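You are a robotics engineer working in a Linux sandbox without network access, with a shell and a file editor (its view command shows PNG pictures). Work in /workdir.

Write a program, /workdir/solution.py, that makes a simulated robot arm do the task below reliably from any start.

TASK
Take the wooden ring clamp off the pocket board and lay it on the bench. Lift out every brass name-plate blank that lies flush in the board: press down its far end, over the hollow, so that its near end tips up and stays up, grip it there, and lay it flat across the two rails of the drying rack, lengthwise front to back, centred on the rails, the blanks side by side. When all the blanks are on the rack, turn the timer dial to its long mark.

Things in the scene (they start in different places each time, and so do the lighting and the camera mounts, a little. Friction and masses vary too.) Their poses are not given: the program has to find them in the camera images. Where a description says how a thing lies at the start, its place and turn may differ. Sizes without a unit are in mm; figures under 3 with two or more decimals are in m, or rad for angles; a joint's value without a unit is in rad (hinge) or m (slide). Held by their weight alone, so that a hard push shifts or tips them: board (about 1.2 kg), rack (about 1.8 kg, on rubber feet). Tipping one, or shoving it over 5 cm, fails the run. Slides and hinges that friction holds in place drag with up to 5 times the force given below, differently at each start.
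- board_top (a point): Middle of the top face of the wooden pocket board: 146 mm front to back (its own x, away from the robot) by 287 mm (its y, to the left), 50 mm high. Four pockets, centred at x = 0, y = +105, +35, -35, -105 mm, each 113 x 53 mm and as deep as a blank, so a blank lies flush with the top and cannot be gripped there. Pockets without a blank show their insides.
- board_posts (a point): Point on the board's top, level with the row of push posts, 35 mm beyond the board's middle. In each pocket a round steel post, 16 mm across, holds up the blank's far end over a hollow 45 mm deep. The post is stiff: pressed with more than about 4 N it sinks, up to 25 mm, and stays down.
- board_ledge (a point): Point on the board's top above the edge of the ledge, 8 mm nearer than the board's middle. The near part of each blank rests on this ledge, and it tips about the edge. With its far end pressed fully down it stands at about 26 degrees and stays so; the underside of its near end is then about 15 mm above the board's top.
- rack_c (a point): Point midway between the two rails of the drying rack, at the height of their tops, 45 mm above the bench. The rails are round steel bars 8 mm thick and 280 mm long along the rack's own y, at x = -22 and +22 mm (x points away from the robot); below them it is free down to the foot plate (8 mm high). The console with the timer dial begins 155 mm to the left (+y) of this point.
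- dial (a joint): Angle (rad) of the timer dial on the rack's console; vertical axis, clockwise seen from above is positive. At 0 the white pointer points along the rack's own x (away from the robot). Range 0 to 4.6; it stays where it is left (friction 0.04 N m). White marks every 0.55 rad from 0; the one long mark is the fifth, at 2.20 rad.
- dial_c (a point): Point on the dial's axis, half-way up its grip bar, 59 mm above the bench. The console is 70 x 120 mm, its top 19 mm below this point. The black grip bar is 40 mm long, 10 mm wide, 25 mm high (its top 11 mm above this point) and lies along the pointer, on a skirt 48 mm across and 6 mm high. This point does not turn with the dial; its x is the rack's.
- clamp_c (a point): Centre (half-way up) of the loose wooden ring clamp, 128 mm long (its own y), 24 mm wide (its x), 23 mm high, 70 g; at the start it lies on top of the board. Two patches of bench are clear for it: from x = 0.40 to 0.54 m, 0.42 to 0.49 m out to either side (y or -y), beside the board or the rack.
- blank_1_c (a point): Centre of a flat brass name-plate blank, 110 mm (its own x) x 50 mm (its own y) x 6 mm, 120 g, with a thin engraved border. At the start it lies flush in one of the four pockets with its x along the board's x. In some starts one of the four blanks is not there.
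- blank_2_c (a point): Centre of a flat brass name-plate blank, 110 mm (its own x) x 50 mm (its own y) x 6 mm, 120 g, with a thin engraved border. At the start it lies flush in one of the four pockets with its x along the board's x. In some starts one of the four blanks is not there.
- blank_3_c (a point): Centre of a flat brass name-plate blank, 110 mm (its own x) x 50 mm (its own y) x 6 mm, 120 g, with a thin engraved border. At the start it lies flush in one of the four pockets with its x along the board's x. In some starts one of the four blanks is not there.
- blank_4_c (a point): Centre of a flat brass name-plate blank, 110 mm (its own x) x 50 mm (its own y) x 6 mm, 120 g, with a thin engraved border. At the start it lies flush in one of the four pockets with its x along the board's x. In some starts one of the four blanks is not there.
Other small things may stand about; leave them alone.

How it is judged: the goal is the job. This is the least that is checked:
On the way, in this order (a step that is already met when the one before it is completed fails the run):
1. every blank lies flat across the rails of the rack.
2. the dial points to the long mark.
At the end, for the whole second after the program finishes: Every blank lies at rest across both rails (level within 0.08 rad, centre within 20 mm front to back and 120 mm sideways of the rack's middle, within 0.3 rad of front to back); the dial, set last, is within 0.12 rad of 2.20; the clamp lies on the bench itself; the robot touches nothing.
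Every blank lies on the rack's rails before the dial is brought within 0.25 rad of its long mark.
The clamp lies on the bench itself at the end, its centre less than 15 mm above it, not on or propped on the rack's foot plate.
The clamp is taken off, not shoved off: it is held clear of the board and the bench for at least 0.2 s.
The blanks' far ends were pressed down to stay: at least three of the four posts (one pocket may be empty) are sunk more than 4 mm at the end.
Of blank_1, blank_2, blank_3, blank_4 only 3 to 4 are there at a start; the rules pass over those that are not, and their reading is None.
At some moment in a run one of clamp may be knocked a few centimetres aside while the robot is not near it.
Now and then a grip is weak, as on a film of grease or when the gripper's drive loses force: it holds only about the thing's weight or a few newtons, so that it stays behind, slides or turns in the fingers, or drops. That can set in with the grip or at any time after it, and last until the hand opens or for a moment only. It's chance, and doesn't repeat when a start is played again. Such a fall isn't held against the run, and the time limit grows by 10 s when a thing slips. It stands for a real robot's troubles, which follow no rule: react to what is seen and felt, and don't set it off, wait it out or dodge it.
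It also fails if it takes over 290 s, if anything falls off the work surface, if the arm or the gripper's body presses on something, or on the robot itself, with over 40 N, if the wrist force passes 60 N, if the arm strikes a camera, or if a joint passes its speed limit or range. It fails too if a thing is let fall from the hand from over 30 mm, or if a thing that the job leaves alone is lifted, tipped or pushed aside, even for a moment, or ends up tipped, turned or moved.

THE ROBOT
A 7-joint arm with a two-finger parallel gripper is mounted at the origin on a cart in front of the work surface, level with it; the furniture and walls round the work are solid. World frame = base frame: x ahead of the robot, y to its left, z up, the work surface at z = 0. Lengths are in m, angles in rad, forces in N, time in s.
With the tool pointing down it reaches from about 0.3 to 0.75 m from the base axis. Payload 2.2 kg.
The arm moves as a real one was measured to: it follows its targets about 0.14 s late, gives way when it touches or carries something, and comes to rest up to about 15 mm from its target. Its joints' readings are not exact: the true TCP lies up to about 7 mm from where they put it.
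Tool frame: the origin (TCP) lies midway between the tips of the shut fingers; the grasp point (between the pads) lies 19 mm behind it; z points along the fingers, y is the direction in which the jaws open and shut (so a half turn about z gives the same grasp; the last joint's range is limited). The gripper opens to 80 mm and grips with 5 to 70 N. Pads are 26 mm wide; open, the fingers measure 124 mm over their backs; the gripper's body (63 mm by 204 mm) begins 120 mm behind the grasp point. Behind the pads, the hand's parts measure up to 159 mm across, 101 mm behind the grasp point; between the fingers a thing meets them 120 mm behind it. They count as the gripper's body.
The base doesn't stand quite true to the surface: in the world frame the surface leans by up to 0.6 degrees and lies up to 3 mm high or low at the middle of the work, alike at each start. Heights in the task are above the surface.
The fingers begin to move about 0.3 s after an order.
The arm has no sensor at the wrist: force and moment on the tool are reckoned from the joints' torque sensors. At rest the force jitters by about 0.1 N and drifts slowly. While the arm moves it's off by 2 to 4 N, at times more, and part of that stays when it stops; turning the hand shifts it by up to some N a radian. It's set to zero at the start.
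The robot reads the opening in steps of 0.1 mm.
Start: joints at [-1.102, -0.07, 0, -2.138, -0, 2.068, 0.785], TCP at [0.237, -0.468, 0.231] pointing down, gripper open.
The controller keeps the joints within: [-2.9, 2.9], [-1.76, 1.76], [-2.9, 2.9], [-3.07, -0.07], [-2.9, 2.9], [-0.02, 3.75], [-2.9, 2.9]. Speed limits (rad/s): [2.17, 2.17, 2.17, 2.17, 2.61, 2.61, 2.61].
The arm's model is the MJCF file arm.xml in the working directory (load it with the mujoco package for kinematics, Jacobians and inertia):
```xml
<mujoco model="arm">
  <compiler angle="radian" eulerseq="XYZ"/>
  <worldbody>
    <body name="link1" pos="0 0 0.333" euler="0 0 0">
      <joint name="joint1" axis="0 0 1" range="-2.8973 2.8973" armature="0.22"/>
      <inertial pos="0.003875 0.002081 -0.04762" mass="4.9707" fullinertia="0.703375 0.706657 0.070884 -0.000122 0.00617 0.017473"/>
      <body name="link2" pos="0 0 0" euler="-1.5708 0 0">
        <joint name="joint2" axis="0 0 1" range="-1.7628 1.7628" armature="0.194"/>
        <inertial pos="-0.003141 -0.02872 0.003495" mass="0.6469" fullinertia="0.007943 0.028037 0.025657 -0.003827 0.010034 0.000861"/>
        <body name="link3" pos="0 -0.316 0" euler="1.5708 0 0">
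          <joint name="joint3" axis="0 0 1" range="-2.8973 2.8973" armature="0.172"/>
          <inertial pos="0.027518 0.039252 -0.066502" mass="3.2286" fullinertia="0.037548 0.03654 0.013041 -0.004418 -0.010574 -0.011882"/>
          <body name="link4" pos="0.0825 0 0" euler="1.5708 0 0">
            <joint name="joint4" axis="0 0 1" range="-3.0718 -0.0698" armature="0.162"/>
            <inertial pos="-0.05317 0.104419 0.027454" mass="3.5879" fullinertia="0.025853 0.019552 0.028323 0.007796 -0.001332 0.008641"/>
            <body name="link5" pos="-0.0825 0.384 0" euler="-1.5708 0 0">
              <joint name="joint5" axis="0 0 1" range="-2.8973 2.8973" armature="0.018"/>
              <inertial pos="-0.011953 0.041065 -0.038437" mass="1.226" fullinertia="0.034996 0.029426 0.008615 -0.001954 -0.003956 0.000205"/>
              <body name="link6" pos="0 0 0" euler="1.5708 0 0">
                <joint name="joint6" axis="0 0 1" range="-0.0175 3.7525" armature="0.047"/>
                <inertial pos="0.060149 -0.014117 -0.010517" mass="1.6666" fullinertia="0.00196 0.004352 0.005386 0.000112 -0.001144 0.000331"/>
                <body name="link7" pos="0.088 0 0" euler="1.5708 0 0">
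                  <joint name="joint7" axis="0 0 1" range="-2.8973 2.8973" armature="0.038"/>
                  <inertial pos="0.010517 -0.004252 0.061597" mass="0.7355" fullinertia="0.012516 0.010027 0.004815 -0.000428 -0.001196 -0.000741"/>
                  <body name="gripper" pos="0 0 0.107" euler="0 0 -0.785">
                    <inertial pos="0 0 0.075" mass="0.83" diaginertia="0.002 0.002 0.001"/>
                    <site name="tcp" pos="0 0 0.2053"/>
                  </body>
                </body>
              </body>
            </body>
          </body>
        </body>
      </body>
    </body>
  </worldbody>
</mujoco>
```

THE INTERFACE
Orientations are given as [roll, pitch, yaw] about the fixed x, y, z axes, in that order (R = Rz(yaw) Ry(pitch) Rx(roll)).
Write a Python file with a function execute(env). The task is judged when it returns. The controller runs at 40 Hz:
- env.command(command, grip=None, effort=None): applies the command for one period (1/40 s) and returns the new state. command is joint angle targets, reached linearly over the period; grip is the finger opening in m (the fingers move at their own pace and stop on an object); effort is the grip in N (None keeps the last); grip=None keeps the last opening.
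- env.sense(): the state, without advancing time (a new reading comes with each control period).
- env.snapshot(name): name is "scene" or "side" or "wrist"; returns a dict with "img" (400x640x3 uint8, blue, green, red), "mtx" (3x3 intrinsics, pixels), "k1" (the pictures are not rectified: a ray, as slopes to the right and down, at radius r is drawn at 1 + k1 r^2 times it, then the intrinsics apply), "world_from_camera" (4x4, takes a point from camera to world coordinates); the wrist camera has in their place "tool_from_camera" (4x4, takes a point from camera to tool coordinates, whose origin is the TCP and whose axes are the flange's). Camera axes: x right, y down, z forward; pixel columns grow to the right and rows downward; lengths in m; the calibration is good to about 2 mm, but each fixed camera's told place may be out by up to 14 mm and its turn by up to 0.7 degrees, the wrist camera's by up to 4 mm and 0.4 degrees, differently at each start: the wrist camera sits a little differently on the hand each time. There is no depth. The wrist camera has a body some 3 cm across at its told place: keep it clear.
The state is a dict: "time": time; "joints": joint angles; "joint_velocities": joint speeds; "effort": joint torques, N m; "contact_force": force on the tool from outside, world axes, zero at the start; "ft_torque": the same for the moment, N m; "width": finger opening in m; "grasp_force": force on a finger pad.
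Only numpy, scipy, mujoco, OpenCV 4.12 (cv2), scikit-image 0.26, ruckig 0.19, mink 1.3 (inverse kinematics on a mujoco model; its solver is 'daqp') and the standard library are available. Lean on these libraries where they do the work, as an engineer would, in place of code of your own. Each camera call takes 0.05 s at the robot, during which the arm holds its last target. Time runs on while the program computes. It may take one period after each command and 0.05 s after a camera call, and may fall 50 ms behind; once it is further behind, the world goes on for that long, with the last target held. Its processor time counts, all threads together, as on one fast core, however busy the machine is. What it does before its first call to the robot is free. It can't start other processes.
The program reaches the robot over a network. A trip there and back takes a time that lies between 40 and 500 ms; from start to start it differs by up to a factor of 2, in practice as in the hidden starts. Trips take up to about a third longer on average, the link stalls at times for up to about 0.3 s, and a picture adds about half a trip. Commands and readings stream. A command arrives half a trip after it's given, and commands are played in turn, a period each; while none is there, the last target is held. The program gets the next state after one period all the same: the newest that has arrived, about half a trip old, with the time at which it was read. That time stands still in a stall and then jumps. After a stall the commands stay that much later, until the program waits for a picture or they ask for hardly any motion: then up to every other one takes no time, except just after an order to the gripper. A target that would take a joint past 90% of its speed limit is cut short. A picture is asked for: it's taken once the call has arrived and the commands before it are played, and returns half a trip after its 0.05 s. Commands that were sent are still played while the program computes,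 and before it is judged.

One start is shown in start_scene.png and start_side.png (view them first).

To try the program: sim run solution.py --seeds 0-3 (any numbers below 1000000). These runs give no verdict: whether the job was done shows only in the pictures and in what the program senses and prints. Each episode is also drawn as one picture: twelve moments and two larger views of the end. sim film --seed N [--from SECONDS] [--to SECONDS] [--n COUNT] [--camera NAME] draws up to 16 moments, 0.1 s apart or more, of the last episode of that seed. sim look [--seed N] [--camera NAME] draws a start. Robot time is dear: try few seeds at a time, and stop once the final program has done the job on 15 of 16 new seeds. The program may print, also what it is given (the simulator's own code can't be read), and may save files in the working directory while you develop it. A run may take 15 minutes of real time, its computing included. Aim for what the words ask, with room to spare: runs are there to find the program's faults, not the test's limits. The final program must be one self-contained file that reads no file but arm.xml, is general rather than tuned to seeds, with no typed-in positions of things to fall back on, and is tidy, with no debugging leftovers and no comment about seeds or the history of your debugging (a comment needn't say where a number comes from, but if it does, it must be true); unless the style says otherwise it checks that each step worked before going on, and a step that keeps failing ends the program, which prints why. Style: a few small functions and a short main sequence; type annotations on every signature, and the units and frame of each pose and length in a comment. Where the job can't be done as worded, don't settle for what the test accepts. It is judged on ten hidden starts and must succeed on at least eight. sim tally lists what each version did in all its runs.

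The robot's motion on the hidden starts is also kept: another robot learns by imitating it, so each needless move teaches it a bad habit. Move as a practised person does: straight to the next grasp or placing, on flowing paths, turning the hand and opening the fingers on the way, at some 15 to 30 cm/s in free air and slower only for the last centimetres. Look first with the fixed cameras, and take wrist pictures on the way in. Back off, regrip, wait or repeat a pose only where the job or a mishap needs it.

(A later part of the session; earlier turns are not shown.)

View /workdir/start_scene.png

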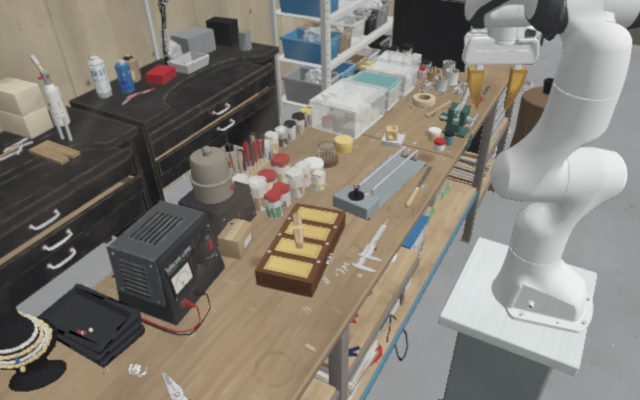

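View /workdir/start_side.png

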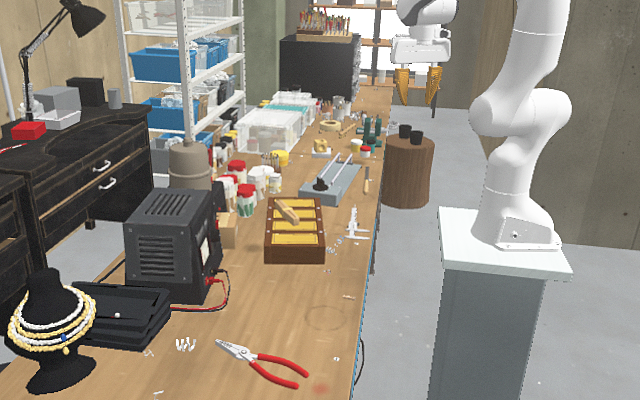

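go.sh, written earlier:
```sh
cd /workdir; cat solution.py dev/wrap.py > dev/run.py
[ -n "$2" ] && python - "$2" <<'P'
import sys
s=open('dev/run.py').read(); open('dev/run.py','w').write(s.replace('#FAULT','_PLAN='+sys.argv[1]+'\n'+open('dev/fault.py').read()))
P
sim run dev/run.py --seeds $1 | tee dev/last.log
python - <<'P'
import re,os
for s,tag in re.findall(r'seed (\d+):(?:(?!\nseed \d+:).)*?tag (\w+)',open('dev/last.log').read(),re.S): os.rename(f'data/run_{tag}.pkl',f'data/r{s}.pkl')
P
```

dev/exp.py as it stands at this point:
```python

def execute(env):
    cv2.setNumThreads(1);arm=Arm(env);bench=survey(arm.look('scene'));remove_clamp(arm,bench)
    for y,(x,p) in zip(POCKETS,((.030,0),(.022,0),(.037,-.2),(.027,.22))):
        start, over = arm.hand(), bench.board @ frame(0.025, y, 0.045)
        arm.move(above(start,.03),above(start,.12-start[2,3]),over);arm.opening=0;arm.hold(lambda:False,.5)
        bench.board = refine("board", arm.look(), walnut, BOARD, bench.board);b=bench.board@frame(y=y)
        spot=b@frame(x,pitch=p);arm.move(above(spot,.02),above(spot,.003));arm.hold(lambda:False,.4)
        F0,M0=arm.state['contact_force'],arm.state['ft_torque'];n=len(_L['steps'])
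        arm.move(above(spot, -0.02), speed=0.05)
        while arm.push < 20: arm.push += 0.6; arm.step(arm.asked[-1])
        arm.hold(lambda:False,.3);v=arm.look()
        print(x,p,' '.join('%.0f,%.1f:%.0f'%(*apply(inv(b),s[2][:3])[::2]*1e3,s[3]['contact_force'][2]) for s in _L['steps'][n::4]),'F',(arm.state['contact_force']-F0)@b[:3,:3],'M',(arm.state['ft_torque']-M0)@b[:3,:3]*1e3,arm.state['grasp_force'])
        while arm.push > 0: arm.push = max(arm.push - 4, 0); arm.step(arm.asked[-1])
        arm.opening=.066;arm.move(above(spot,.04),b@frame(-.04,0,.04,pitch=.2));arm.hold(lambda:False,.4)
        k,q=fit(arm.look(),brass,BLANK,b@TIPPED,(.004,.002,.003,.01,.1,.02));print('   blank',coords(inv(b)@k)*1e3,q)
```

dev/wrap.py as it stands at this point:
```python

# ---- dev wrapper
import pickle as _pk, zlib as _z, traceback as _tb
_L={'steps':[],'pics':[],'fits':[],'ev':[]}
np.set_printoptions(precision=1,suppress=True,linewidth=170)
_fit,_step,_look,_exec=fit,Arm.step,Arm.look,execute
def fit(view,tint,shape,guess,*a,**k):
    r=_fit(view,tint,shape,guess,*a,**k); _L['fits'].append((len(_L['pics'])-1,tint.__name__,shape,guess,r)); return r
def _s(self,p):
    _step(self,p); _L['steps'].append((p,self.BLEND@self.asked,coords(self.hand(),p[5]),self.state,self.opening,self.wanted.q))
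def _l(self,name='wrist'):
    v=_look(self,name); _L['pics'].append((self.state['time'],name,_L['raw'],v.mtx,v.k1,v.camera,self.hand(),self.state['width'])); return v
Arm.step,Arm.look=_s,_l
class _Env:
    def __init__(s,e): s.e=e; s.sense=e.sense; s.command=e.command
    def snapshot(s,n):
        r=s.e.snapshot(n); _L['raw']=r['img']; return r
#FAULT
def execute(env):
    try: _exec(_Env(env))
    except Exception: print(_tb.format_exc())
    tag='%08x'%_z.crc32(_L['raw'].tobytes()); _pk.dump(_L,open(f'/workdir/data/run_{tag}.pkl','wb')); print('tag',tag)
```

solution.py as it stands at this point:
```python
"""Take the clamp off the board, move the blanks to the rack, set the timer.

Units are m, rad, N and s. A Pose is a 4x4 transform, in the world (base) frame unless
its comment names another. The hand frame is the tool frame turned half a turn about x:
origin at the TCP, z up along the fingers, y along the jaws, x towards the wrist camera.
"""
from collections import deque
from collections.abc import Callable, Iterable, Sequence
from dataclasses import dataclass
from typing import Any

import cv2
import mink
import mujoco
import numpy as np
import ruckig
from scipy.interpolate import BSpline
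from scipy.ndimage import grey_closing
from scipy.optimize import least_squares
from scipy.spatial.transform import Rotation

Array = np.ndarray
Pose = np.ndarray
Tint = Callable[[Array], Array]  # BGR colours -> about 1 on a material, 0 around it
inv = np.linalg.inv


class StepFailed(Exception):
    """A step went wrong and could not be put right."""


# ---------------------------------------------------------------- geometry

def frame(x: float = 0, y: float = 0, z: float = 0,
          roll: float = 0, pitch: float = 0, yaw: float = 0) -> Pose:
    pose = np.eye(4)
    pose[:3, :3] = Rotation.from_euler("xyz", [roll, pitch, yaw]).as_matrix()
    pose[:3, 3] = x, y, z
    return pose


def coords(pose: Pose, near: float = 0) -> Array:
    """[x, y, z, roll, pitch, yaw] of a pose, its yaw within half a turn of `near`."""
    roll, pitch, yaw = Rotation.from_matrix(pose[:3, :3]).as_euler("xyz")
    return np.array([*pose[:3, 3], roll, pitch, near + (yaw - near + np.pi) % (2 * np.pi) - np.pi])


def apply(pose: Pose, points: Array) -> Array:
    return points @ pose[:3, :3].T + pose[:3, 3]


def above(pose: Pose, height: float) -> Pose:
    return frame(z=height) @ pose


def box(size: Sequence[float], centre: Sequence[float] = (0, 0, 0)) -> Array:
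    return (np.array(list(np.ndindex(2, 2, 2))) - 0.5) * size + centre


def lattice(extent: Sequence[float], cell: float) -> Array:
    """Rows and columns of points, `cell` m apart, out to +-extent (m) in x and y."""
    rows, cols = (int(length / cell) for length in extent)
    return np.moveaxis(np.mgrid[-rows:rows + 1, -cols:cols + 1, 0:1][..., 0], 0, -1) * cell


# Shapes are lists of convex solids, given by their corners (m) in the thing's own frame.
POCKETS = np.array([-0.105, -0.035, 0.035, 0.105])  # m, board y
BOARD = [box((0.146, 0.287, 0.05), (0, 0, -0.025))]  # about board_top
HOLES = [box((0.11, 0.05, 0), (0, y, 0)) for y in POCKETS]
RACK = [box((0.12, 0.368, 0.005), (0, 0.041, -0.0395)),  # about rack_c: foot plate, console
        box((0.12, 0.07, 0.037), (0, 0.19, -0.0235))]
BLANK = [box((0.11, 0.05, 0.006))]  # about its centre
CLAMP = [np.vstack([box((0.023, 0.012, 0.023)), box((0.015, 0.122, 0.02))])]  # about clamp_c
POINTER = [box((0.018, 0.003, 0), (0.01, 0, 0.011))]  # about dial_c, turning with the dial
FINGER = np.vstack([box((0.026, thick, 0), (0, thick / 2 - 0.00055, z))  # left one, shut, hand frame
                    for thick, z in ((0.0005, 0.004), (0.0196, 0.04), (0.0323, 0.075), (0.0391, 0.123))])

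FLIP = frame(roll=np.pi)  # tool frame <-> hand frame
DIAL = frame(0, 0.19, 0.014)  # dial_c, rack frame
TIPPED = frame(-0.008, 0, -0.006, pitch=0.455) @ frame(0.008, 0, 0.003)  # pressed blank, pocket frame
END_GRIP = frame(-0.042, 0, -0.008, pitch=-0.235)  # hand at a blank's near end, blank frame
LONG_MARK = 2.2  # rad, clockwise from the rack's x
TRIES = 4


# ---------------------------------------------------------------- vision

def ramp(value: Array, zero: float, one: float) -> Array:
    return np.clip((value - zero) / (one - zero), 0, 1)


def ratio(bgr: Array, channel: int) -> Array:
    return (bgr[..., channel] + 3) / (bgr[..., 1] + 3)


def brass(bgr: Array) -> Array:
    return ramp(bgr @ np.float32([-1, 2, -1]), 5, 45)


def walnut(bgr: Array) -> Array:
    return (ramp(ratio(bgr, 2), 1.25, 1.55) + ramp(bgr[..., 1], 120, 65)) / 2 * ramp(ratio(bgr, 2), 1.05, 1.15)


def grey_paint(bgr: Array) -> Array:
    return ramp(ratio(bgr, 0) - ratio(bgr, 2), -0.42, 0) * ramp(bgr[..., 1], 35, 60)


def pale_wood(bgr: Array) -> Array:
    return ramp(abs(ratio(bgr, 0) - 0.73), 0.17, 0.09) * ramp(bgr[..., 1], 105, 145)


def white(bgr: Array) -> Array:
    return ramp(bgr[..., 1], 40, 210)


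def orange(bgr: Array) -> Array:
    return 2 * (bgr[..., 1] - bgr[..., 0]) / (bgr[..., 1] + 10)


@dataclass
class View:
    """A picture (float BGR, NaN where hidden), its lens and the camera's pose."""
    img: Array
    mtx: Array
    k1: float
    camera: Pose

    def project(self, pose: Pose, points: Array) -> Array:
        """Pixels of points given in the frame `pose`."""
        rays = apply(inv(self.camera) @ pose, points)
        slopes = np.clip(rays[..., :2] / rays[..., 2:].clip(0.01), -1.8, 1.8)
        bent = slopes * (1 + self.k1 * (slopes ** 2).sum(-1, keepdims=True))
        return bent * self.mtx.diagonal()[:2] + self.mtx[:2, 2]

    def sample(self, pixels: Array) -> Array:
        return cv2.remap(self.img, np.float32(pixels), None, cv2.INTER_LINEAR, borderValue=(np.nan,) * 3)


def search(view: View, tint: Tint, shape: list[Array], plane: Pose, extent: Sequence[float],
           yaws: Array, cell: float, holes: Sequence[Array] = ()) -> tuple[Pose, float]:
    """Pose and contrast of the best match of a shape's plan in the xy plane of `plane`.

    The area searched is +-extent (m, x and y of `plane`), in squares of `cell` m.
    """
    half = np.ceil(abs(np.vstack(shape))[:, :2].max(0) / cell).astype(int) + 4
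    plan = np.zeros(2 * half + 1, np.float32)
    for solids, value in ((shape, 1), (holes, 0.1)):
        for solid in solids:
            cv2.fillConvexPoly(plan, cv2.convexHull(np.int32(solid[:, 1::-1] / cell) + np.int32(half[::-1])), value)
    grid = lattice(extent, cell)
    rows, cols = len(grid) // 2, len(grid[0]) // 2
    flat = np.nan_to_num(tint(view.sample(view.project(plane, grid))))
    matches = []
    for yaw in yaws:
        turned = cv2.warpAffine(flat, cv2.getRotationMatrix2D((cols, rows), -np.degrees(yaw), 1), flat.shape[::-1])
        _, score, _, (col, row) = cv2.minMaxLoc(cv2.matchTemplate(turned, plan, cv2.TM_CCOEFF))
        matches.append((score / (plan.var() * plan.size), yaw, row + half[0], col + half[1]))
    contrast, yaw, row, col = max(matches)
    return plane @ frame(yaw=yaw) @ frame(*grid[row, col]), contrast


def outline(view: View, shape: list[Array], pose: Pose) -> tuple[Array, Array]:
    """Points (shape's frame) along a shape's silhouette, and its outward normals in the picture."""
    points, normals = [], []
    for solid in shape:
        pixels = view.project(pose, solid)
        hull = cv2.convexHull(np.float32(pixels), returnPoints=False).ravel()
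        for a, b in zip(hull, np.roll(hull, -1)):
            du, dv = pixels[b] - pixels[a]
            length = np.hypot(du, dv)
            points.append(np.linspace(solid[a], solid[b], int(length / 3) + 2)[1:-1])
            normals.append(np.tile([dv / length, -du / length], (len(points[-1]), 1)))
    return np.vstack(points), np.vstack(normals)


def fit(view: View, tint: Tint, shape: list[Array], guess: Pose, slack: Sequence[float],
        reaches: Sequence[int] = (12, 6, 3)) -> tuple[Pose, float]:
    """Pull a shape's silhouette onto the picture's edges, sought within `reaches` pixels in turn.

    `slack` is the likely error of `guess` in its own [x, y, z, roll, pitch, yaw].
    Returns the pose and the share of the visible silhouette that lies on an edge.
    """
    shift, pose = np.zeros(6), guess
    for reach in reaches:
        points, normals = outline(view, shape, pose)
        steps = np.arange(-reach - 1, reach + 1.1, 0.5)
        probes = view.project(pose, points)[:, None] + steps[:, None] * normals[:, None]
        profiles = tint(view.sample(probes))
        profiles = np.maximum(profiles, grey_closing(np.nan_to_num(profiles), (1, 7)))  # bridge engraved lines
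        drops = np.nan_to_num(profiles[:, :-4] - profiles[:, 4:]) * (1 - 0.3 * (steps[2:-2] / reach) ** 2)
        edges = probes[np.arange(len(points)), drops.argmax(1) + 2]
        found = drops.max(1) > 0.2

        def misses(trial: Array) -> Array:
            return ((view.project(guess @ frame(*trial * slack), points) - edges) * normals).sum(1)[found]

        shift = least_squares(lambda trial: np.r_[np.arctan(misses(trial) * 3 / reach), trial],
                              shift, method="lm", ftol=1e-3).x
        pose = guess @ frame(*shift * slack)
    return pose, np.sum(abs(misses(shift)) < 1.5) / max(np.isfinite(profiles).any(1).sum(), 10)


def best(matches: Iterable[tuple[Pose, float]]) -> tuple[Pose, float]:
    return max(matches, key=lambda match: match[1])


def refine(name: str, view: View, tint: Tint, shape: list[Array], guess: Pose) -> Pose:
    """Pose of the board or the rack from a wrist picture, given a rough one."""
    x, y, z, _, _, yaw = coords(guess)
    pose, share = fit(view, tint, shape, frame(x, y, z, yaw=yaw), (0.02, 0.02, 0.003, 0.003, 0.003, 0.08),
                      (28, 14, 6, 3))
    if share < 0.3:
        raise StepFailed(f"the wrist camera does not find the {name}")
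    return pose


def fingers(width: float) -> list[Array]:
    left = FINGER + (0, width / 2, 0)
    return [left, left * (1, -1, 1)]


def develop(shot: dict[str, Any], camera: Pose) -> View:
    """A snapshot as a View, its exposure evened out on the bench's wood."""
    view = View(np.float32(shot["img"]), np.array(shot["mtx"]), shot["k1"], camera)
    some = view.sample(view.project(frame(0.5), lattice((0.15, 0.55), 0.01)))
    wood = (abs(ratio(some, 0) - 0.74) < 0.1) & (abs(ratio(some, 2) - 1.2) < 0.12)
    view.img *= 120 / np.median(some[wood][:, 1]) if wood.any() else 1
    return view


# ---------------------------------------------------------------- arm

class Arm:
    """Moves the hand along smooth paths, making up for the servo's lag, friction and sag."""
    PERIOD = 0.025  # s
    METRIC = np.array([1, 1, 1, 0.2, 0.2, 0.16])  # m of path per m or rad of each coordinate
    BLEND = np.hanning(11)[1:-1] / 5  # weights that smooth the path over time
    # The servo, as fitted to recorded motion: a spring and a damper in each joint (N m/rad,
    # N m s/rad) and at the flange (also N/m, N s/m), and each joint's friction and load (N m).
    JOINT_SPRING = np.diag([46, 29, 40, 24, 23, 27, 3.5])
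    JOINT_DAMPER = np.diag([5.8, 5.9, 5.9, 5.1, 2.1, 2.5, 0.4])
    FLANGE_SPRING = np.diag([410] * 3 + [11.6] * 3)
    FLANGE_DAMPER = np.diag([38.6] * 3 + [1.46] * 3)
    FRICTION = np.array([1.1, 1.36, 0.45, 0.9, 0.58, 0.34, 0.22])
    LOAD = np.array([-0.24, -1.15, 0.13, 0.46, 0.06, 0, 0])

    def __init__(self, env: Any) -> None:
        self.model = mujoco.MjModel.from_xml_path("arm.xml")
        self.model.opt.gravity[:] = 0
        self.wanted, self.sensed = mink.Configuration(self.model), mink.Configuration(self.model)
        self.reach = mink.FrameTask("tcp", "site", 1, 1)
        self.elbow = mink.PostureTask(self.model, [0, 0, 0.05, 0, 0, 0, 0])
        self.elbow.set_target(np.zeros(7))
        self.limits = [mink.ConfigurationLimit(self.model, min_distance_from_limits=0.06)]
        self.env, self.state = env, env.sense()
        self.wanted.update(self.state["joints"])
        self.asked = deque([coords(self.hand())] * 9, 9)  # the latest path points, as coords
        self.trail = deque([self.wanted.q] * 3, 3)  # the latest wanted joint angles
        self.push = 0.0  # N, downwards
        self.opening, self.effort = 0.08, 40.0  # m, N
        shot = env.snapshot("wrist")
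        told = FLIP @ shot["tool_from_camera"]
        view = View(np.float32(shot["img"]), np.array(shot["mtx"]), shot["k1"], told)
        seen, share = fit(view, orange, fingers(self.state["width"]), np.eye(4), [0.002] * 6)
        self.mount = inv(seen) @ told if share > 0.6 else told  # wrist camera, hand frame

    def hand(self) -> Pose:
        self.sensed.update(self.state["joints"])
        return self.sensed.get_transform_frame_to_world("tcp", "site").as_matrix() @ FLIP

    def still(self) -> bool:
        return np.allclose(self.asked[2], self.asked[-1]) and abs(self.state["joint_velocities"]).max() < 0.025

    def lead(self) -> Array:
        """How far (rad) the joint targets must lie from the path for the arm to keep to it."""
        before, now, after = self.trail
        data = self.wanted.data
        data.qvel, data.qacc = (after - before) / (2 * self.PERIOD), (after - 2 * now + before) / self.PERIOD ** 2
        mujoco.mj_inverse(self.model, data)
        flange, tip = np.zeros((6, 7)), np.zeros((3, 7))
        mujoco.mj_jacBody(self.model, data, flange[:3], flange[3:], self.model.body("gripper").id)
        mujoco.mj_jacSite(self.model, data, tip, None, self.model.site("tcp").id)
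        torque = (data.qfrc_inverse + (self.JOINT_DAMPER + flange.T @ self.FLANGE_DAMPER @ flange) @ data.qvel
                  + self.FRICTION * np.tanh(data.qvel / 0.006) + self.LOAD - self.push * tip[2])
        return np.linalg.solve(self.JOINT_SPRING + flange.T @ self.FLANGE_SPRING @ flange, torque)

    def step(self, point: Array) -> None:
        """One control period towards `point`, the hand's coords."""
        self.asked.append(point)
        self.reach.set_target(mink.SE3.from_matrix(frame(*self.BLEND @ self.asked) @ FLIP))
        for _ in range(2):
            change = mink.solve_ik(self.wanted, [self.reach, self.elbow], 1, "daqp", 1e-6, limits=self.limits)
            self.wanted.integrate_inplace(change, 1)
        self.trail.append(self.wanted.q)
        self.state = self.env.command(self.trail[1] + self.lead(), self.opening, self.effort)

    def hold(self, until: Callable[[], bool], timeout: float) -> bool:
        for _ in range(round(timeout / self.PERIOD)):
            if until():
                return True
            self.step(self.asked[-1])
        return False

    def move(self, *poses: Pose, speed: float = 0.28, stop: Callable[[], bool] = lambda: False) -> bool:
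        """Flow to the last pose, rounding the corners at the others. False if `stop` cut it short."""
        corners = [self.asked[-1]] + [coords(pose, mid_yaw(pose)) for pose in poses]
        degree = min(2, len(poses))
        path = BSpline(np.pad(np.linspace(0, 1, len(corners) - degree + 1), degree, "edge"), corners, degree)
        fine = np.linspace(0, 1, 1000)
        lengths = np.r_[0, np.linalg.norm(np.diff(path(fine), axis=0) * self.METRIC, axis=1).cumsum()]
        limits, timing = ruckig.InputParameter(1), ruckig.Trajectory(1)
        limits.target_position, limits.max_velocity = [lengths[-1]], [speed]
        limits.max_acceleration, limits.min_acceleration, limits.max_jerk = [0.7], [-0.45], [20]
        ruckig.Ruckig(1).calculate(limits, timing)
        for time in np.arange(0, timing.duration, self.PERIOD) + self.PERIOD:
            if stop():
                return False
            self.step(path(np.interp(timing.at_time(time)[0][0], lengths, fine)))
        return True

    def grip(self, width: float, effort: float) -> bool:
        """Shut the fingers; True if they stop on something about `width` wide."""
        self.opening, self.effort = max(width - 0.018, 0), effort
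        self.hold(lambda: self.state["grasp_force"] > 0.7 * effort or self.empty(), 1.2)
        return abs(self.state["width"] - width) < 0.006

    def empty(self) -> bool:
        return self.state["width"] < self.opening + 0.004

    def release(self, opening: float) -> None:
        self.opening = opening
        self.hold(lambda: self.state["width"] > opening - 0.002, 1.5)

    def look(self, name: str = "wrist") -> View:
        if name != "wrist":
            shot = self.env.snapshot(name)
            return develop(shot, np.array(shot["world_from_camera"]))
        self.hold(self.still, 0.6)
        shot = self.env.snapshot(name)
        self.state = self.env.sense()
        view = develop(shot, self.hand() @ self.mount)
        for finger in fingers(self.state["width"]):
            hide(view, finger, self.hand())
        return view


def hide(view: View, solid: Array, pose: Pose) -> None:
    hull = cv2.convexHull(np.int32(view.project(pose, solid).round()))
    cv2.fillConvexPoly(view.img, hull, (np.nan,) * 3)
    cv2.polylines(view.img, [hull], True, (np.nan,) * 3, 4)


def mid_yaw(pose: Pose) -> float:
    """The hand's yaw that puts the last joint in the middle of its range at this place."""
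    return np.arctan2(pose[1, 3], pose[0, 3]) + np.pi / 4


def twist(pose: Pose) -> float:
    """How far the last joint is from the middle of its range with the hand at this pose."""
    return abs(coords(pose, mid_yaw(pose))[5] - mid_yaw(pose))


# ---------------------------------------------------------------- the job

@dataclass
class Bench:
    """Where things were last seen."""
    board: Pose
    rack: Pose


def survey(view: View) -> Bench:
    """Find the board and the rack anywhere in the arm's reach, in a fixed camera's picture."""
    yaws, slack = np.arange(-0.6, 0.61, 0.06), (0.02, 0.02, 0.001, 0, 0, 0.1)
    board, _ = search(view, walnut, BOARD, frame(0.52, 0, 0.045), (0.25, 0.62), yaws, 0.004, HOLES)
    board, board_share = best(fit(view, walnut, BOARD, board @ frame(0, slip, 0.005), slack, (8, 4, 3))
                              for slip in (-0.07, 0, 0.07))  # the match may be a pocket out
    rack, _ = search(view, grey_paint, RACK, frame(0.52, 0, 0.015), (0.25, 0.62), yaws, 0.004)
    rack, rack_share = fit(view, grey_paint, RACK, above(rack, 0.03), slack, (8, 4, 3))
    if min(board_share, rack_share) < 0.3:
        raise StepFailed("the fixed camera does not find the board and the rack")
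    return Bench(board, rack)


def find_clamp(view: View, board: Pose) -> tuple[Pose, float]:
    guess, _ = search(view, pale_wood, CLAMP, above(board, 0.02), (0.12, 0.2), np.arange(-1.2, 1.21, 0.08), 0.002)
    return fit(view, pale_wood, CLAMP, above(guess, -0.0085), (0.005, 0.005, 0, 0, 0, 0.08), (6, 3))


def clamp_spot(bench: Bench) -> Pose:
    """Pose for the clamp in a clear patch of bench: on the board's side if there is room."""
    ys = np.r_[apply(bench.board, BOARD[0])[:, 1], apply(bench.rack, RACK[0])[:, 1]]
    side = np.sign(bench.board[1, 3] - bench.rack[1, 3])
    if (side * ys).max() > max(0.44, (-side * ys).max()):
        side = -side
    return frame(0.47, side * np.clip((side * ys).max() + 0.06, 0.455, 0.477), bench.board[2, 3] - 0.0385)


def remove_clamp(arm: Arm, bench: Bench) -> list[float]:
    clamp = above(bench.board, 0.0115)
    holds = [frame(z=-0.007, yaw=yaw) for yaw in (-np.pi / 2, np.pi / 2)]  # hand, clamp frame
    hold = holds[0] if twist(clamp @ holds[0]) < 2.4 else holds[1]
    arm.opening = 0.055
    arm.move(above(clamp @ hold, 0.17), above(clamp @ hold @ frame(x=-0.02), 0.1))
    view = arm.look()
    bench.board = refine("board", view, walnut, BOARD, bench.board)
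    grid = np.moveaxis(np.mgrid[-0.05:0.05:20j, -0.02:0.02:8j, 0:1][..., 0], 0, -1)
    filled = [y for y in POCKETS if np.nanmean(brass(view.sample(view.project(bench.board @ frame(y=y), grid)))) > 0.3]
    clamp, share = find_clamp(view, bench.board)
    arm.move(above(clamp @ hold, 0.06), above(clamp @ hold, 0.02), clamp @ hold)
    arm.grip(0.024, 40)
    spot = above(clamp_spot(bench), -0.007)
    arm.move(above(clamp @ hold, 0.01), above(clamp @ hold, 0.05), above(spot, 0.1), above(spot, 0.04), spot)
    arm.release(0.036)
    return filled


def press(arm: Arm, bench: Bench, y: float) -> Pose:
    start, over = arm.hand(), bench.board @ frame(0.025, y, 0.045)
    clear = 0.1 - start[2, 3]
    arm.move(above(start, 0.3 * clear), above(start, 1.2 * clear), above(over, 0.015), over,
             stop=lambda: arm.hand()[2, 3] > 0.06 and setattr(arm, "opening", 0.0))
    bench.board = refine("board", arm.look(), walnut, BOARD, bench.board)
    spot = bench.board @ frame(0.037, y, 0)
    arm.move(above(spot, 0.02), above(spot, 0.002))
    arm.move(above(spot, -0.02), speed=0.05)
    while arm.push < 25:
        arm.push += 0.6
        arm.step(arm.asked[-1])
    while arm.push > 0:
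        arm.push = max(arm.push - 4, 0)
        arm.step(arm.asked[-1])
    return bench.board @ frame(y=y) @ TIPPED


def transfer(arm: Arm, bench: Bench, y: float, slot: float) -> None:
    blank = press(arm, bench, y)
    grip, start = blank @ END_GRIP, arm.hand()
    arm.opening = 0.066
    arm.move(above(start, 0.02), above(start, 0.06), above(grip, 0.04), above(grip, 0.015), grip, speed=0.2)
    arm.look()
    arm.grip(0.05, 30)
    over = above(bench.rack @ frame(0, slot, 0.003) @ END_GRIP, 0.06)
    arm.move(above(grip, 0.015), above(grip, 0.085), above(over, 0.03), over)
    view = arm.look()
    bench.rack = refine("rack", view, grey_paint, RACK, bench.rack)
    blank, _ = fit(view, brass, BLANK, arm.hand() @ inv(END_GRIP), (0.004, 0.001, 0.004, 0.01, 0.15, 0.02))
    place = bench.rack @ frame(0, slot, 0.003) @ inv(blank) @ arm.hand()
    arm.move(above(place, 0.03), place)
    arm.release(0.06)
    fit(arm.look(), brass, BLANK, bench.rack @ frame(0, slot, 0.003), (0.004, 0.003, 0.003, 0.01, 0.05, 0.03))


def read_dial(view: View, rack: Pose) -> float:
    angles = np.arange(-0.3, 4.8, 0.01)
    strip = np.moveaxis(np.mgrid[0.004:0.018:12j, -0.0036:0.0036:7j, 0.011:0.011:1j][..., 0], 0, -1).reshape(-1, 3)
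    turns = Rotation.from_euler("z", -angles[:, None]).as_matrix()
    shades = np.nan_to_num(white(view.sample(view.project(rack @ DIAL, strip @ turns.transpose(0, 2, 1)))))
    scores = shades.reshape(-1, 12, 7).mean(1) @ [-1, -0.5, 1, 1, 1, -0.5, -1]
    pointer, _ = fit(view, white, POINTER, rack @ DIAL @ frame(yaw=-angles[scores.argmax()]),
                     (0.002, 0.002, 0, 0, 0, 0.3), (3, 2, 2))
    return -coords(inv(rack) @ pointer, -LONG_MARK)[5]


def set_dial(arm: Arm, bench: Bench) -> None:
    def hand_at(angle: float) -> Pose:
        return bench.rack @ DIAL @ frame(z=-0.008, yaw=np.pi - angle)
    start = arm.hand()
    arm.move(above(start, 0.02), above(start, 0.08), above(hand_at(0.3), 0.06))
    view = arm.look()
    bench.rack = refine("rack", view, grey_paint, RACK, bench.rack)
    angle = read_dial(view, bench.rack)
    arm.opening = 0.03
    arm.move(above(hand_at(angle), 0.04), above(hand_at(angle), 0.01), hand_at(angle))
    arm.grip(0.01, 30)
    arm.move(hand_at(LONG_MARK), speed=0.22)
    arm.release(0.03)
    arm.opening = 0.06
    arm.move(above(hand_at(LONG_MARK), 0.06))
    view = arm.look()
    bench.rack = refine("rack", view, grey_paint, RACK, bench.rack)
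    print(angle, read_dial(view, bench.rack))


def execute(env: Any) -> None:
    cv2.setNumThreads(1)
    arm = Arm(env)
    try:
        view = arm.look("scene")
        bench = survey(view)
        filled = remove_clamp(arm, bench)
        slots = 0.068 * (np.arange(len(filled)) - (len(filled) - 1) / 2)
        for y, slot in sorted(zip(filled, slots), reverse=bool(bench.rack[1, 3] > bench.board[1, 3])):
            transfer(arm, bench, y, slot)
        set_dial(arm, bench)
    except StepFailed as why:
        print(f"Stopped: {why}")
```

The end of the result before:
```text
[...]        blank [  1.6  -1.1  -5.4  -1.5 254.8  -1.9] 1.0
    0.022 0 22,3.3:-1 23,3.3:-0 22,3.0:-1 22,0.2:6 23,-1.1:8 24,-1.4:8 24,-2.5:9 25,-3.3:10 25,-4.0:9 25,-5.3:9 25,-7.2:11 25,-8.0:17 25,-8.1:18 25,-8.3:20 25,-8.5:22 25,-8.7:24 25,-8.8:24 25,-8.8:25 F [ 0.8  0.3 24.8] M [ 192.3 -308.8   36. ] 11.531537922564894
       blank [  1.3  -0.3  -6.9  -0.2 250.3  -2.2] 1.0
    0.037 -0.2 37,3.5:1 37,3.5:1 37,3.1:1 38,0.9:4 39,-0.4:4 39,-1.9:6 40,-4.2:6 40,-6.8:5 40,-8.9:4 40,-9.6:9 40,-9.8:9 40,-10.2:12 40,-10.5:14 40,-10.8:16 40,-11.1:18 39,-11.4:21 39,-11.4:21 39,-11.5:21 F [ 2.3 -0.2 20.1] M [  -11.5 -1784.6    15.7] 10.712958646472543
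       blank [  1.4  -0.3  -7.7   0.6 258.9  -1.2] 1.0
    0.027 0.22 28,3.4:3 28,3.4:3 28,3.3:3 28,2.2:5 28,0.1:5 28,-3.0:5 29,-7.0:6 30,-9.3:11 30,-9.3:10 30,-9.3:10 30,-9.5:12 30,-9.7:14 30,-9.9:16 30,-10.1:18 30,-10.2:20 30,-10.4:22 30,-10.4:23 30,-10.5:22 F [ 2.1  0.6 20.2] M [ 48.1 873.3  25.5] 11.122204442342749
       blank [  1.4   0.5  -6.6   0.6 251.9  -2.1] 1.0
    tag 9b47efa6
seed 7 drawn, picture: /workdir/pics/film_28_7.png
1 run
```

```bash
cd /workdir; sed -i 's/zip(POCKETS,((.030,0),(.022,0),(.037,-.2),(.027,.22)))/((.035,(.034,0)),(.105,(.038,0)))/; s/arm.push < 20/arm.push < 38/; s/lambda:False,.3/lambda:False,1/; s/above(spot, -0.02)/above(spot, -0.025)/' dev/exp.py; cat solution.py dev/exp.py dev/wrap.py > dev/run.py; sim run dev/run.py --seeds 3
```

```text
seed 3: ran (24.72 s, 0.05 s of it while the program computed)
  peaks (forces smoothed over 0.04 s; joint_speed as a share of its limit): {'wrist_N': 41.02, 'joint_speed': 0.65}
  printed:
    0.034 0 34,3.2:-1 34,3.3:-1 34,2.9:-0 34,0.1:-1 34,-4.8:-2 34,-8.8:2 34,-11.1:3 34,-13.8:2 34,-16.4:2 34,-18.5:2 34,-20.4:2 34,-20.9:7 34,-21.0:7 34,-21.3:10 34,-21.5:12 34,-21.7:14 33,-21.9:16 33,-22.1:18 33,-22.3:20 33,-22.5:22 33,-22.7:25 33,-22.8:27 33,-23.0:30 33,-23.2:32 33,-23.3:33 33,-23.3:33 33,-23.4:33 33,-23.3:33 33,-23.4:33 33,-23.3:33 33,-23.3:33 33,-23.4:33 33,-23.3:33 F [ 1.2 -0.9 33.3] M [-218.5 -445.8  -22.3] 17.928261570632458
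       blank [  0.5   0.   -6.8   0.  455.    0. ] 0.0
    0.038 0 38,3.2:-1 38,3.2:-1 38,2.9:0 38,0.5:2 39,-1.5:3 40,-3.1:3 40,-5.9:4 41,-9.5:4 41,-10.9:10 41,-10.9:10 41,-11.0:10 41,-11.1:12 41,-11.4:15 41,-11.7:17 41,-11.9:19 41,-12.2:21 41,-12.4:23 40,-12.7:25 40,-12.9:28 40,-13.0:30 40,-13.3:32 40,-13.5:34 40,-13.7:36 40,-13.9:38 40,-14.0:40 40,-14.0:40 40,-14.0:40 40,-14.0:40 40,-14.0:40 40,-14.0:40 40,-14.0:40 40,-14.0:40 40,-14.0:40 F [ 1.8 -0.2 40.6] M [ -77.2 -391.3  -20.6] 20.039868482854217
       blank [  1.3  -0.4  -7.   -0.8 254.1  -2.3] 1.0
    tag df107439
seed 3 drawn, picture: /workdir/pics/film_29_3.png
1 run
```

```bash
cd /workdir; python - <<'E'
s=open('solution.py').read()
def cut(a,b,new):
    global s
    i=s.index(a); j=s.index(b,i) if b else len(s); s=s[:i]+new+s[j:]
cut('BLANK = [box','POINTER =','''RACK_TOP = [box((0.008, 0.28, 0.008), (x, 0, -0.004)) for x in (-0.022, 0.022)] + [  # rails, dial
    box((0.044, 0.044, 0.03), (0, 0.19, 0.01))]
BLANK = [box((0.11, 0.05, 0.006))]  # about its centre
CLAMP = [np.vstack([box((0.012, 0.023, 0.023)), box((0.122, 0.015, 0.02))])]  # about its centre, x along it
''')
cut('TIPPED =','# ------','''FLUSH = frame(z=-0.003)  # blank at the start, frame of its pocket's mouth
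TIPPED = frame(-0.008, 0, -0.006, pitch=0.24) @ frame(0.008, 0, 0.003)  # the same with its post sunk
LONG_MARK = 2.2  # rad, clockwise from the rack's x
CRUISE = 0.11  # m, world z of the hand on its way across the bench
TRIES = 4


''')
s=s.replace("max(np.isfinite(profiles).any(1).sum(), 10)","max(np.isfinite(profiles).any(1).sum(), 0.5 * len(points), 1)")
cut('    pose, share = fit(view, tint, shape, frame(x, y, z, yaw=yaw)','def fingers','''    level = frame(x, y, z, yaw=yaw)
    close, close_share = fit(view, tint, shape, level, (0.003, 0.003, 0.002, 0.003, 0.003, 0.01), (6, 3))
    far, far_share = fit(view, tint, shape, level, (0.02, 0.02, 0.002, 0.003, 0.003, 0.08), (36, 20, 10, 5, 3))
    if max(close_share, far_share) < 0.2:
        raise StepFailed(f"the wrist camera does not find the {name}")
    return far if far_share > close_share + 0.02 else close


def find_loose(view: View, tint: Tint, shape: list[Array], near: Pose) -> tuple[Pose, float]:
    """Pose and share of outline seen of a thing that lies any way up, within 0.2 m of `near`."""
    yaws, slack = np.arange(-1.57, 1.57, 0.1), (0.015, 0.015, 0.015, 0.3, 0.3, 0.15)
    guesses = [search(view, tint, shape, frame(*near[:2, 3], z), (0.24, 0.24), yaws, 0.003)[0] for z in (0.015, 0.055)]
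    return best(fit(view, tint, shape, guess @ frame(roll=roll, pitch=pitch), slack, (16, 10, 6, 3, 2))
                for guess in guesses for roll, pitch in ((0, 0), (0.7, 0), (-0.7, 0), (0, 0.6), (0, -0.6)))


''')
s=s.replace("return pose, np.sum(abs(misses(shift)) < 1.5) /","return pose, ramp(abs(misses(shift)), 2.5, 0.3).sum() /")
s=s.replace('''    def move(self, *poses: Pose, speed: float = 0.28, stop: Callable[[], bool] = lambda: False) -> bool:
        """Flow to the last pose, rounding the corners at the others. False if `stop` cut it short."""
''','''    def move(self, *poses: Pose, speed: float = 0.28, opening: float | None = None,
             stop: Callable[[], bool] = lambda: False) -> bool:
        """Flow to the last pose at `speed` m/s, rounding the corners at the others.

        The fingers go to `opening` (m) once the hand is under way. False if `stop` cut it short.
        """
''').replace('''                return False
            self.step(path''','''                return False
            if opening is not None and time > 0.25:
                self.opening = opening
            self.step(path''')
cut('    def grip(self','    def empty','''    def travel(self, goal: Pose, **options: Any) -> bool:
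        """Move up, across the bench and down to `goal` in one sweep."""
        here = frame(*self.asked[-1])
        up, down = ([above(end, share * (CRUISE - end[2, 3])) for share in (0.3, 1)] if end[2, 3] < CRUISE - 0.005
                    else [] for end in (here, goal))
        return self.move(*up, *down[::-1], goal, **options)

    def grip(self, width: float, effort: float) -> bool:
        """Shut the fingers with `effort` N; True if they hold something about `width` m wide."""
        self.opening, self.effort = max(width - 0.018, 0), effort
        self.hold(lambda: self.state["width"] < width + 0.003, 1.2)
        return self.hold(lambda: self.state["grasp_force"] > 0.8 * effort, 0.6) and not self.empty()

''')
cut('@dataclass\nclass Bench',None,'''@dataclass
class Blank:
    pose: Pose
    slot: float  # m, rack y of its place on the rails
    tries: int = 0


@dataclass
class Bench:
    """Where things were last seen."""
    board: Pose
    rack: Pose
    blanks: list[Blank]

    def slot(self, blank: Blank) -> Pose:
        return self.rack @ frame(0, blank.slot, 0.003)

    def racked(self, blank: Blank) -> bool:
        return all(abs(coords(inv(self.slot(blank)) @ blank.pose)) < (0.012, 0.008, 0.008, 0.15, 0.08, 0.12))

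    def clearance(self, points: Array) -> float:
        """Least gap (m) from world points to the board, the rack or the bench; negative inside."""
        gaps = [points[:, 2].min() - (self.board[2, 3] - 0.05)]
        for pose, shape in ((self.board, BOARD), (self.rack, RACK + RACK_TOP)):
            own = apply(inv(pose), points)
            gaps += [np.maximum(solid.min(0) - own, own - solid.max(0)).max(1).min() for solid in shape]
        return min(gaps)


def survey(arm: Arm) -> Bench:
    """Find the board and the rack anywhere in the arm's reach with a fixed camera."""
    yaws, slack = np.arange(-0.6, 0.61, 0.06), (0.02, 0.02, 0.001, 0, 0, 0.1)
    for camera in ("scene", "side"):
        view = arm.look(camera)
        match, _ = search(view, walnut, BOARD, frame(0.52, 0, 0.045), (0.25, 0.62), yaws, 0.004, HOLES)
        board, board_share = best(fit(view, walnut, BOARD, match @ frame(0, slip, 0.005), slack, (8, 4, 3))
                                  for slip in (-0.07, 0, 0.07))  # the match may be a pocket out
        match, _ = search(view, grey_paint, RACK, frame(0.52, 0, 0.015), (0.25, 0.62), yaws, 0.004)
        rack, rack_share = fit(view, grey_paint, RACK, above(match, 0.03), slack, (8, 4, 3))
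        if min(board_share, rack_share) > 0.35:
            return Bench(board, rack, [])
    raise StepFailed("the fixed cameras do not find the board and the rack")


def list_blanks(view: View, bench: Bench) -> list[Blank]:
    """The blanks in the pockets, in an order in which none is carried over another."""
    pockets = [bench.board @ frame(y=y) for y in POCKETS]
    face = lattice((0.05, 0.02), 0.005)
    filled = [pocket for pocket in pockets if np.nanmean(brass(view.sample(view.project(pocket, face)))) > 0.3]
    if len(filled) < 3:
        raise StepFailed(f"only {len(filled)} blanks are seen in the board")
    blanks = [Blank(pocket @ FLUSH, 0.068 * (i - (len(filled) - 1) / 2)) for i, pocket in enumerate(filled)]
    return blanks[::-1] if bench.rack[1, 3] > bench.board[1, 3] else blanks


def finger_points(opening: float) -> Array:
    """Points over both fingers (m, hand frame), for judging the room they need."""
    left = np.vstack([box((min(0.026, 6 * z), z / 2, 0), (0, opening / 2 + z / 4, z)) for z in np.arange(0, 0.06, 0.005)])
    return np.vstack([left, left * (1, -1, 1)])


def plan_grip(bench: Bench, thing: Pose, places: Sequence[float], opening: float) -> Pose:
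    """Hand pose across a thing, at whichever of `places` (m, its x) lets the fingers reach deepest."""
    _, _, _, roll, pitch, _ = coords(thing)
    lean = frame(roll=np.clip(roll, -0.45, 0.45) - roll, pitch=np.clip(-pitch / 2, -0.35, 0.35))
    points = apply(lean, finger_points(opening))

    def cost(x: float, z: float) -> float:
        return z + 0.03 * abs(x) - 2 * min(bench.clearance(apply(thing, points + (x, 0, z))) + 0.0005, 0)

    x, z = min(((x, z) for x in places for z in np.arange(-0.008, -0.0029, 0.0005)), key=lambda xz: cost(*xz))
    return thing @ frame(x, 0, z) @ lean


def look_for(arm: Arm, name: str, tint: Tint, shape: list[Array], ignore: Sequence[Pose] = ()) -> Pose:
    """Back off and find a thing that has left the hand, passing over its like at `ignore`."""
    x, y, _, _, _, yaw = arm.asked[-1]
    for back, height in ((0.04, 0.15), (0.09, 0.2)):
        arm.travel(frame(x, y, height, yaw=yaw) @ frame(-back), opening=0.08)
        view = arm.look()
        for pose in ignore:
            hide(view, shape[0], pose)
        pose, share = find_loose(view, tint, shape, frame(x, y))
        if share > 0.5:
            return pose
    raise StepFailed(f"the {name} slipped and cannot be found")


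def clamp_spot(bench: Bench) -> Pose:
    """Pose for the clamp in a clear patch of the bench: on the board's side if there is room."""
    side = np.sign(bench.board[1, 3] - bench.rack[1, 3])
    spots = [frame(0.47, side * y, bench.board[2, 3] - 0.0385) for y in (0.455, 0.477, -0.455, -0.477, 0.488, -0.488)]
    points = np.vstack([finger_points(0.034), lattice((0.066, 0.012), 0.006).reshape(-1, 3)])
    return max(spots, key=lambda spot: min(bench.clearance(apply(spot, points)), 0.004))


def remove_clamp(arm: Arm, bench: Bench) -> None:
    """Look the board over, then lay the clamp on the bench."""
    turn = -np.pi / 2 if bench.board[1, 3] < 0 else np.pi / 2
    arm.travel(bench.board @ frame(z=0.11, yaw=turn) @ frame(-0.02), opening=0.055)
    view = arm.look()
    bench.board = refine("board", view, walnut, BOARD, bench.board)
    bench.blanks = list_blanks(view, bench)
    match, _ = search(view, pale_wood, CLAMP, bench.board @ frame(z=0.02, yaw=turn), (0.22, 0.12),
                      np.arange(-1.2, 1.21, 0.08), 0.002)
    clamp, share = fit(view, pale_wood, CLAMP, above(match, -0.0085), (0.005, 0.005, 0, 0, 0, 0.08), (6, 3))
    for _ in range(TRIES):
        if share < 0.5:
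            x, y, z, _, pitch, yaw = coords(look_for(arm, "clamp", pale_wood, CLAMP))
            clamp = frame(x, y, z, 0, pitch, yaw)
        clamp = min(clamp, clamp @ frame(yaw=np.pi), key=arm.turn_to)
        grip = plan_grip(bench, clamp, [0], 0.045)
        arm.move(above(grip, 0.06), above(grip, 0.02), grip, opening=0.045)
        if arm.grip(0.024, 40) and arm.travel(clamp_spot(bench) @ inv(clamp) @ grip, stop=arm.empty):
            return arm.release(0.034)
        arm.release(0.045)
        share = 0
    raise StepFailed("the clamp keeps slipping from the fingers")


def tip_up(arm: Arm, bench: Bench, blank: Blank) -> bool:
    """Press a flush blank's far end down until its post stops; True if it went down."""
    y = (inv(bench.board) @ blank.pose)[1, 3]
    arm.travel(bench.board @ frame(0.03, y, 0.035), opening=0)
    bench.board = refine("board", arm.look(), walnut, BOARD, bench.board)
    pocket = bench.board @ frame(y=y)
    spot, idle = pocket @ frame(0.036), arm.state["contact_force"][2]
    arm.move(above(spot, 0.02), spot)
    firm, sunk, drag = False, 0.0, 0.0  # m below the board's top when last seen to give, and N then
    while not firm and arm.push < 36:
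        arm.push += 0.6
        arm.step(np.maximum(arm.asked[-1] - (0, 0, 0.001, 0, 0, 0), (-9, -9, spot[2, 3] - 0.011, -9, -9, -9)))
        depth, force = spot[2, 3] - arm.hand()[2, 3], arm.state["contact_force"][2] - idle
        if depth > sunk + 0.002:
            sunk, drag = depth, force
        firm = depth > 0.007 and force > drag + 7
    for arm.push in np.linspace(arm.push, 0, 5):
        arm.step(arm.asked[-1])
    blank.pose = pocket @ (TIPPED if firm else FLUSH)
    return firm


def carry(arm: Arm, over: Pose) -> bool:
    """Bring the hand with a blank to `over`, going higher if it snags; True if it is still held."""
    idle = arm.state["contact_force"][:2]
    if not arm.travel(over, stop=lambda: arm.empty() or np.hypot(*arm.state["contact_force"][:2] - idle) > 13):
        arm.move(above(arm.hand(), 0.05), above(arm.hand(), 0.1), above(over, 0.08), stop=arm.empty)
    return not arm.empty()


def lay(arm: Arm, bench: Bench, blank: Blank, held: Pose) -> bool:
    """Lay the blank in the hand on its slot; `held` is its pose in the hand frame when gripped."""
    view, hand = arm.look(), arm.hand()
    bench.rack = refine("rack", view, grey_paint, RACK, bench.rack)
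    seen, share = best(fit(view, brass, BLANK, hand @ frame(pitch=droop) @ held, (0.005, 0.002, 0.005, 0.05, 0.15, 0.03))
                       for droop in (0, 0.35, 0.7, 1.05, 1.4))
    if arm.empty():
        return False
    slot, hold = bench.slot(blank), inv(seen) @ hand if share > 0.4 else inv(held)
    droop = max(-0.4 - coords(hold)[4], 0)  # rad more than the hand can lean; the far rail levers it level
    place = slot @ hold @ frame(pitch=droop)
    if droop > 0.3:
        swing = slot @ frame(0.022, pitch=droop) @ frame(-0.022) @ hold
        arm.effort = 12
        laid = arm.move(above(hand, 0.06), above(swing, 0.06), swing, place, speed=0.12, stop=arm.empty)
    else:
        laid = arm.move(above(place, 0.025), place, stop=arm.empty)
    arm.release(0.06)
    if laid:
        view = arm.look()
        for other in [blank] + [b for b in bench.blanks if bench.racked(b) and abs(b.slot - blank.slot) < 0.1]:
            other.pose, share = fit(view, brass, BLANK, bench.slot(other), (0.01, 0.005, 0.002, 0.02, 0.1, 0.1))
            laid = laid and (share > 0.5 or other is not blank)
    return laid and bench.racked(blank)


def transfer(arm: Arm, bench: Bench, blank: Blank) -> None:
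    """One try at getting a blank from where it lies to the rack; notes where it ends up."""
    blank.tries += 1
    if blank.tries > TRIES:
        raise StepFailed(f"a blank is not on the rack after {TRIES} tries")
    flush = all(abs(coords(inv(bench.board @ FLUSH) @ blank.pose)) < (0.004, 0.11, 0.003, 0.1, 0.1, 0.04))
    if flush and not tip_up(arm, bench, blank):
        return
    arm.opening = 0.064
    grip = plan_grip(bench, blank.pose, (-0.043, 0, 0.043), arm.opening)
    if flush:
        arm.move(above(arm.hand(), 0.012), above(arm.hand(), 0.04), above(grip, 0.03), above(grip, 0.012), grip, speed=0.16)
    else:
        arm.move(above(grip, 0.06), above(grip, 0.02), grip)
    held = inv(grip) @ blank.pose
    if not (arm.grip(0.05, 30) and carry(arm, above(bench.slot(blank) @ inv(held), 0.045)) and lay(arm, bench, blank, held)):
        arm.release(0.06)
        others = [other.pose for other in bench.blanks if other is not blank]
        blank.pose = look_for(arm, "blank", brass, BLANK, others)


def read_dial(arm: Arm, bench: Bench) -> float:
    """The dial's angle (rad, clockwise from the rack's x), from a wrist picture."""
    view = arm.look()
    bench.rack = refine("rack", view, grey_paint, RACK, bench.rack)
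    strip = lattice((0.007, 0.0037), 0.0012) + (0.01, 0, 0.011)  # m, dial frame: over the pointer and beside it
    pointers = [bench.rack @ DIAL @ frame(yaw=-angle) for angle in np.arange(0, 4.7, 0.05)]
    guess = max(pointers, key=lambda pose: np.nansum(
        white(view.sample(view.project(pose, strip))) @ [-1, -0.5, 1, 1, 1, -0.5, -1]))
    pointer, share = fit(view, white, POINTER, guess, (0.002, 0.002, 0, 0, 0, 0.3), (4, 3, 2, 2))
    if share < 0.5:
        raise StepFailed("the dial's pointer cannot be seen")
    return -coords(inv(bench.rack) @ pointer, -LONG_MARK)[5]


def set_dial(arm: Arm, bench: Bench) -> None:
    def hand_at(angle: float, height: float = 0) -> Pose:
        return bench.rack @ DIAL @ frame(z=height - 0.008, yaw=np.pi - angle)

    arm.travel(hand_at(LONG_MARK / 4, 0.055), opening=0.04)
    angle = read_dial(arm, bench)
    for _ in range(TRIES):
        arm.move(hand_at(angle, 0.035), hand_at(angle, 0.015), hand_at(angle), opening=0.028)
        if arm.grip(0.01, 30):
            arm.move(hand_at(LONG_MARK), speed=0.22)
        arm.release(0.028)
        arm.move(above(arm.hand(), 0.055), opening=0.04)
        angle = read_dial(arm, bench)
        if abs(angle - LONG_MARK) < 0.07:
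            return
    raise StepFailed(f"the dial stays at {angle:.2f} rad")


def execute(env: Any) -> None:
    cv2.setNumThreads(1)
    arm = Arm(env)
    try:
        bench = survey(arm)
        remove_clamp(arm, bench)
        while waiting := [blank for blank in bench.blanks if not bench.racked(blank)]:
            transfer(arm, bench, waiting[0])
        set_dial(arm, bench)
    except StepFailed as why:
        print(f"Stopped: {why}")
''')
cut('def twist(','# ------','')
s=s.replace('''    def still(self)''','''    def turn_to(self, pose: Pose) -> float:
        """The turn (rad) of the hand from here to a pose; infinite if the last joint cannot go there."""
        yaw = coords(pose, mid_yaw(pose))[5]
        return abs(yaw - self.asked[-1][5]) if abs(yaw - mid_yaw(pose)) < 2.8 else np.inf

    def still(self)''')
open('solution.py','w').write(s)
s=open('dev/wrap.py').read()
s=s.replace("class _Env:","""def _trace(name,show):
    f=globals()[name]
    def g(arm,*a,**k):
        r=f(arm,*a,**k); print('%.1f'%arm.state['time'],name,show(r,arm,*a)); return r
    globals()[name]=g
_trace('look_for',lambda r,arm,n,*a:(n,coords(r)*1e3,round(max(f[4][1] for f in _L['fits'][-10:]),2)))
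_trace('read_dial',lambda r,*a:round(r,3))
_trace('remove_clamp',lambda r,arm,b:(len(b.blanks),arm.hand()[:3,3]*1e3))
_trace('lay',lambda r,arm,b,k,h:'%s %s'%(r,coords(inv(b.slot(k))@k.pose)*1e3))
class _Env:""")
open('dev/wrap.py','w').write(s)
E
bash dev/go.sh 4-7
```

```text
seed 4: ran (59.81 s, 0.44 s of it while the program computed)
  peaks (forces smoothed over 0.04 s; joint_speed as a share of its limit): {'wrist_N': 24.72, 'joint_speed': 0.73}
  printed:
    8.9 remove_clamp (4, array([470.9, 454.8,   3.9]))
    19.5 lay True [  0.5   1.4   0.7  -6.5 -15.    1.7]
    29.6 lay True [ 1.   1.7  0.5 -7.1 -6.2  2.4]
    40.1 lay True [-1.5  2.  -2.3 -9.  -8.7  3.6]
    51.1 lay True [  0.8   0.4   1.9  -2.2 -13.3   2.7]
    53.8 read_dial 0.615
    58.4 read_dial 2.18
    tag 31b9880b
seed 5: ran (52.98 s, 0.6 s of it while the program computed)
  peaks (forces smoothed over 0.04 s; joint_speed as a share of its limit): {'wrist_N': 29.44, 'joint_speed': 0.77}
  printed:
    6.5 look_for ('clamp', array([  561.4,  -218.8,    59.1,   -67.2,   152.8, -1296.2]), np.float64(0.95))
    11.0 remove_clamp (3, array([ 471. , -454.4,    8.3]))
    20.8 lay True [ -0.1  -0.2   0.2  -1.7 -17.3  -0.1]
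    31.7 lay True [ -0.4  -0.1  -0.1   1.1 -17.7   3.1]
    43.6 lay True [ -0.7  -0.3  -0.4   0.1 -23.3   1.3]
    46.4 read_dial 0.015
    51.6 read_dial 2.134
    tag 642a971a
seed 6: ran (48.97 s, 0.42 s of it while the program computed)
  peaks (forces smoothed over 0.04 s; joint_speed as a share of its limit): {'wrist_N': 20.84, 'joint_speed': 0.7}
  printed:
    8.9 remove_clamp (3, array([471.3, 454.9,   4.9]))
    19.1 lay True [ 0.3  1.4 -0.6 -0.9 -6.5  5.1]
    29.5 lay True [ 0.6  0.5  1.7  8.3 -0.8  4.5]
    39.9 lay True [ 0.9  0.2  2.  -7.  -3.8  4.1]
    42.6 read_dial 0.321
    47.5 read_dial 2.146
    tag f252d943
seed 7: ran (57.57 s, 0.53 s of it while the program computed)
  peaks (forces smoothed over 0.04 s; joint_speed as a share of its limit): {'wrist_N': 26.99, 'joint_speed': 0.59}
  printed:
    7.4 remove_clamp (4, array([ 471.5, -454.4,    9.2]))
    18.1 lay True [  1.   -0.2   2.8   7.8 -17.4  -0.1]
    28.0 lay True [  1.    0.1   2.4   2.6 -16.    2.4]
    37.8 lay True [  0.7  -0.2   1.5  -1.6 -20.6   0. ]
    48.3 lay True [-0.5  0.2 -2.1 -3.1  1.2  5.2]
    51.2 read_dial 0.23
    56.1 read_dial 2.21
    tag 52983e20
seed 4 drawn, picture: /workdir/pics/film_33_4.png
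seed 5 drawn, picture: /workdir/pics/film_33_5.png
seed 6 drawn, picture: /workdir/pics/film_33_6.png
seed 7 drawn, picture: /workdir/pics/film_33_7.png
4 run
```

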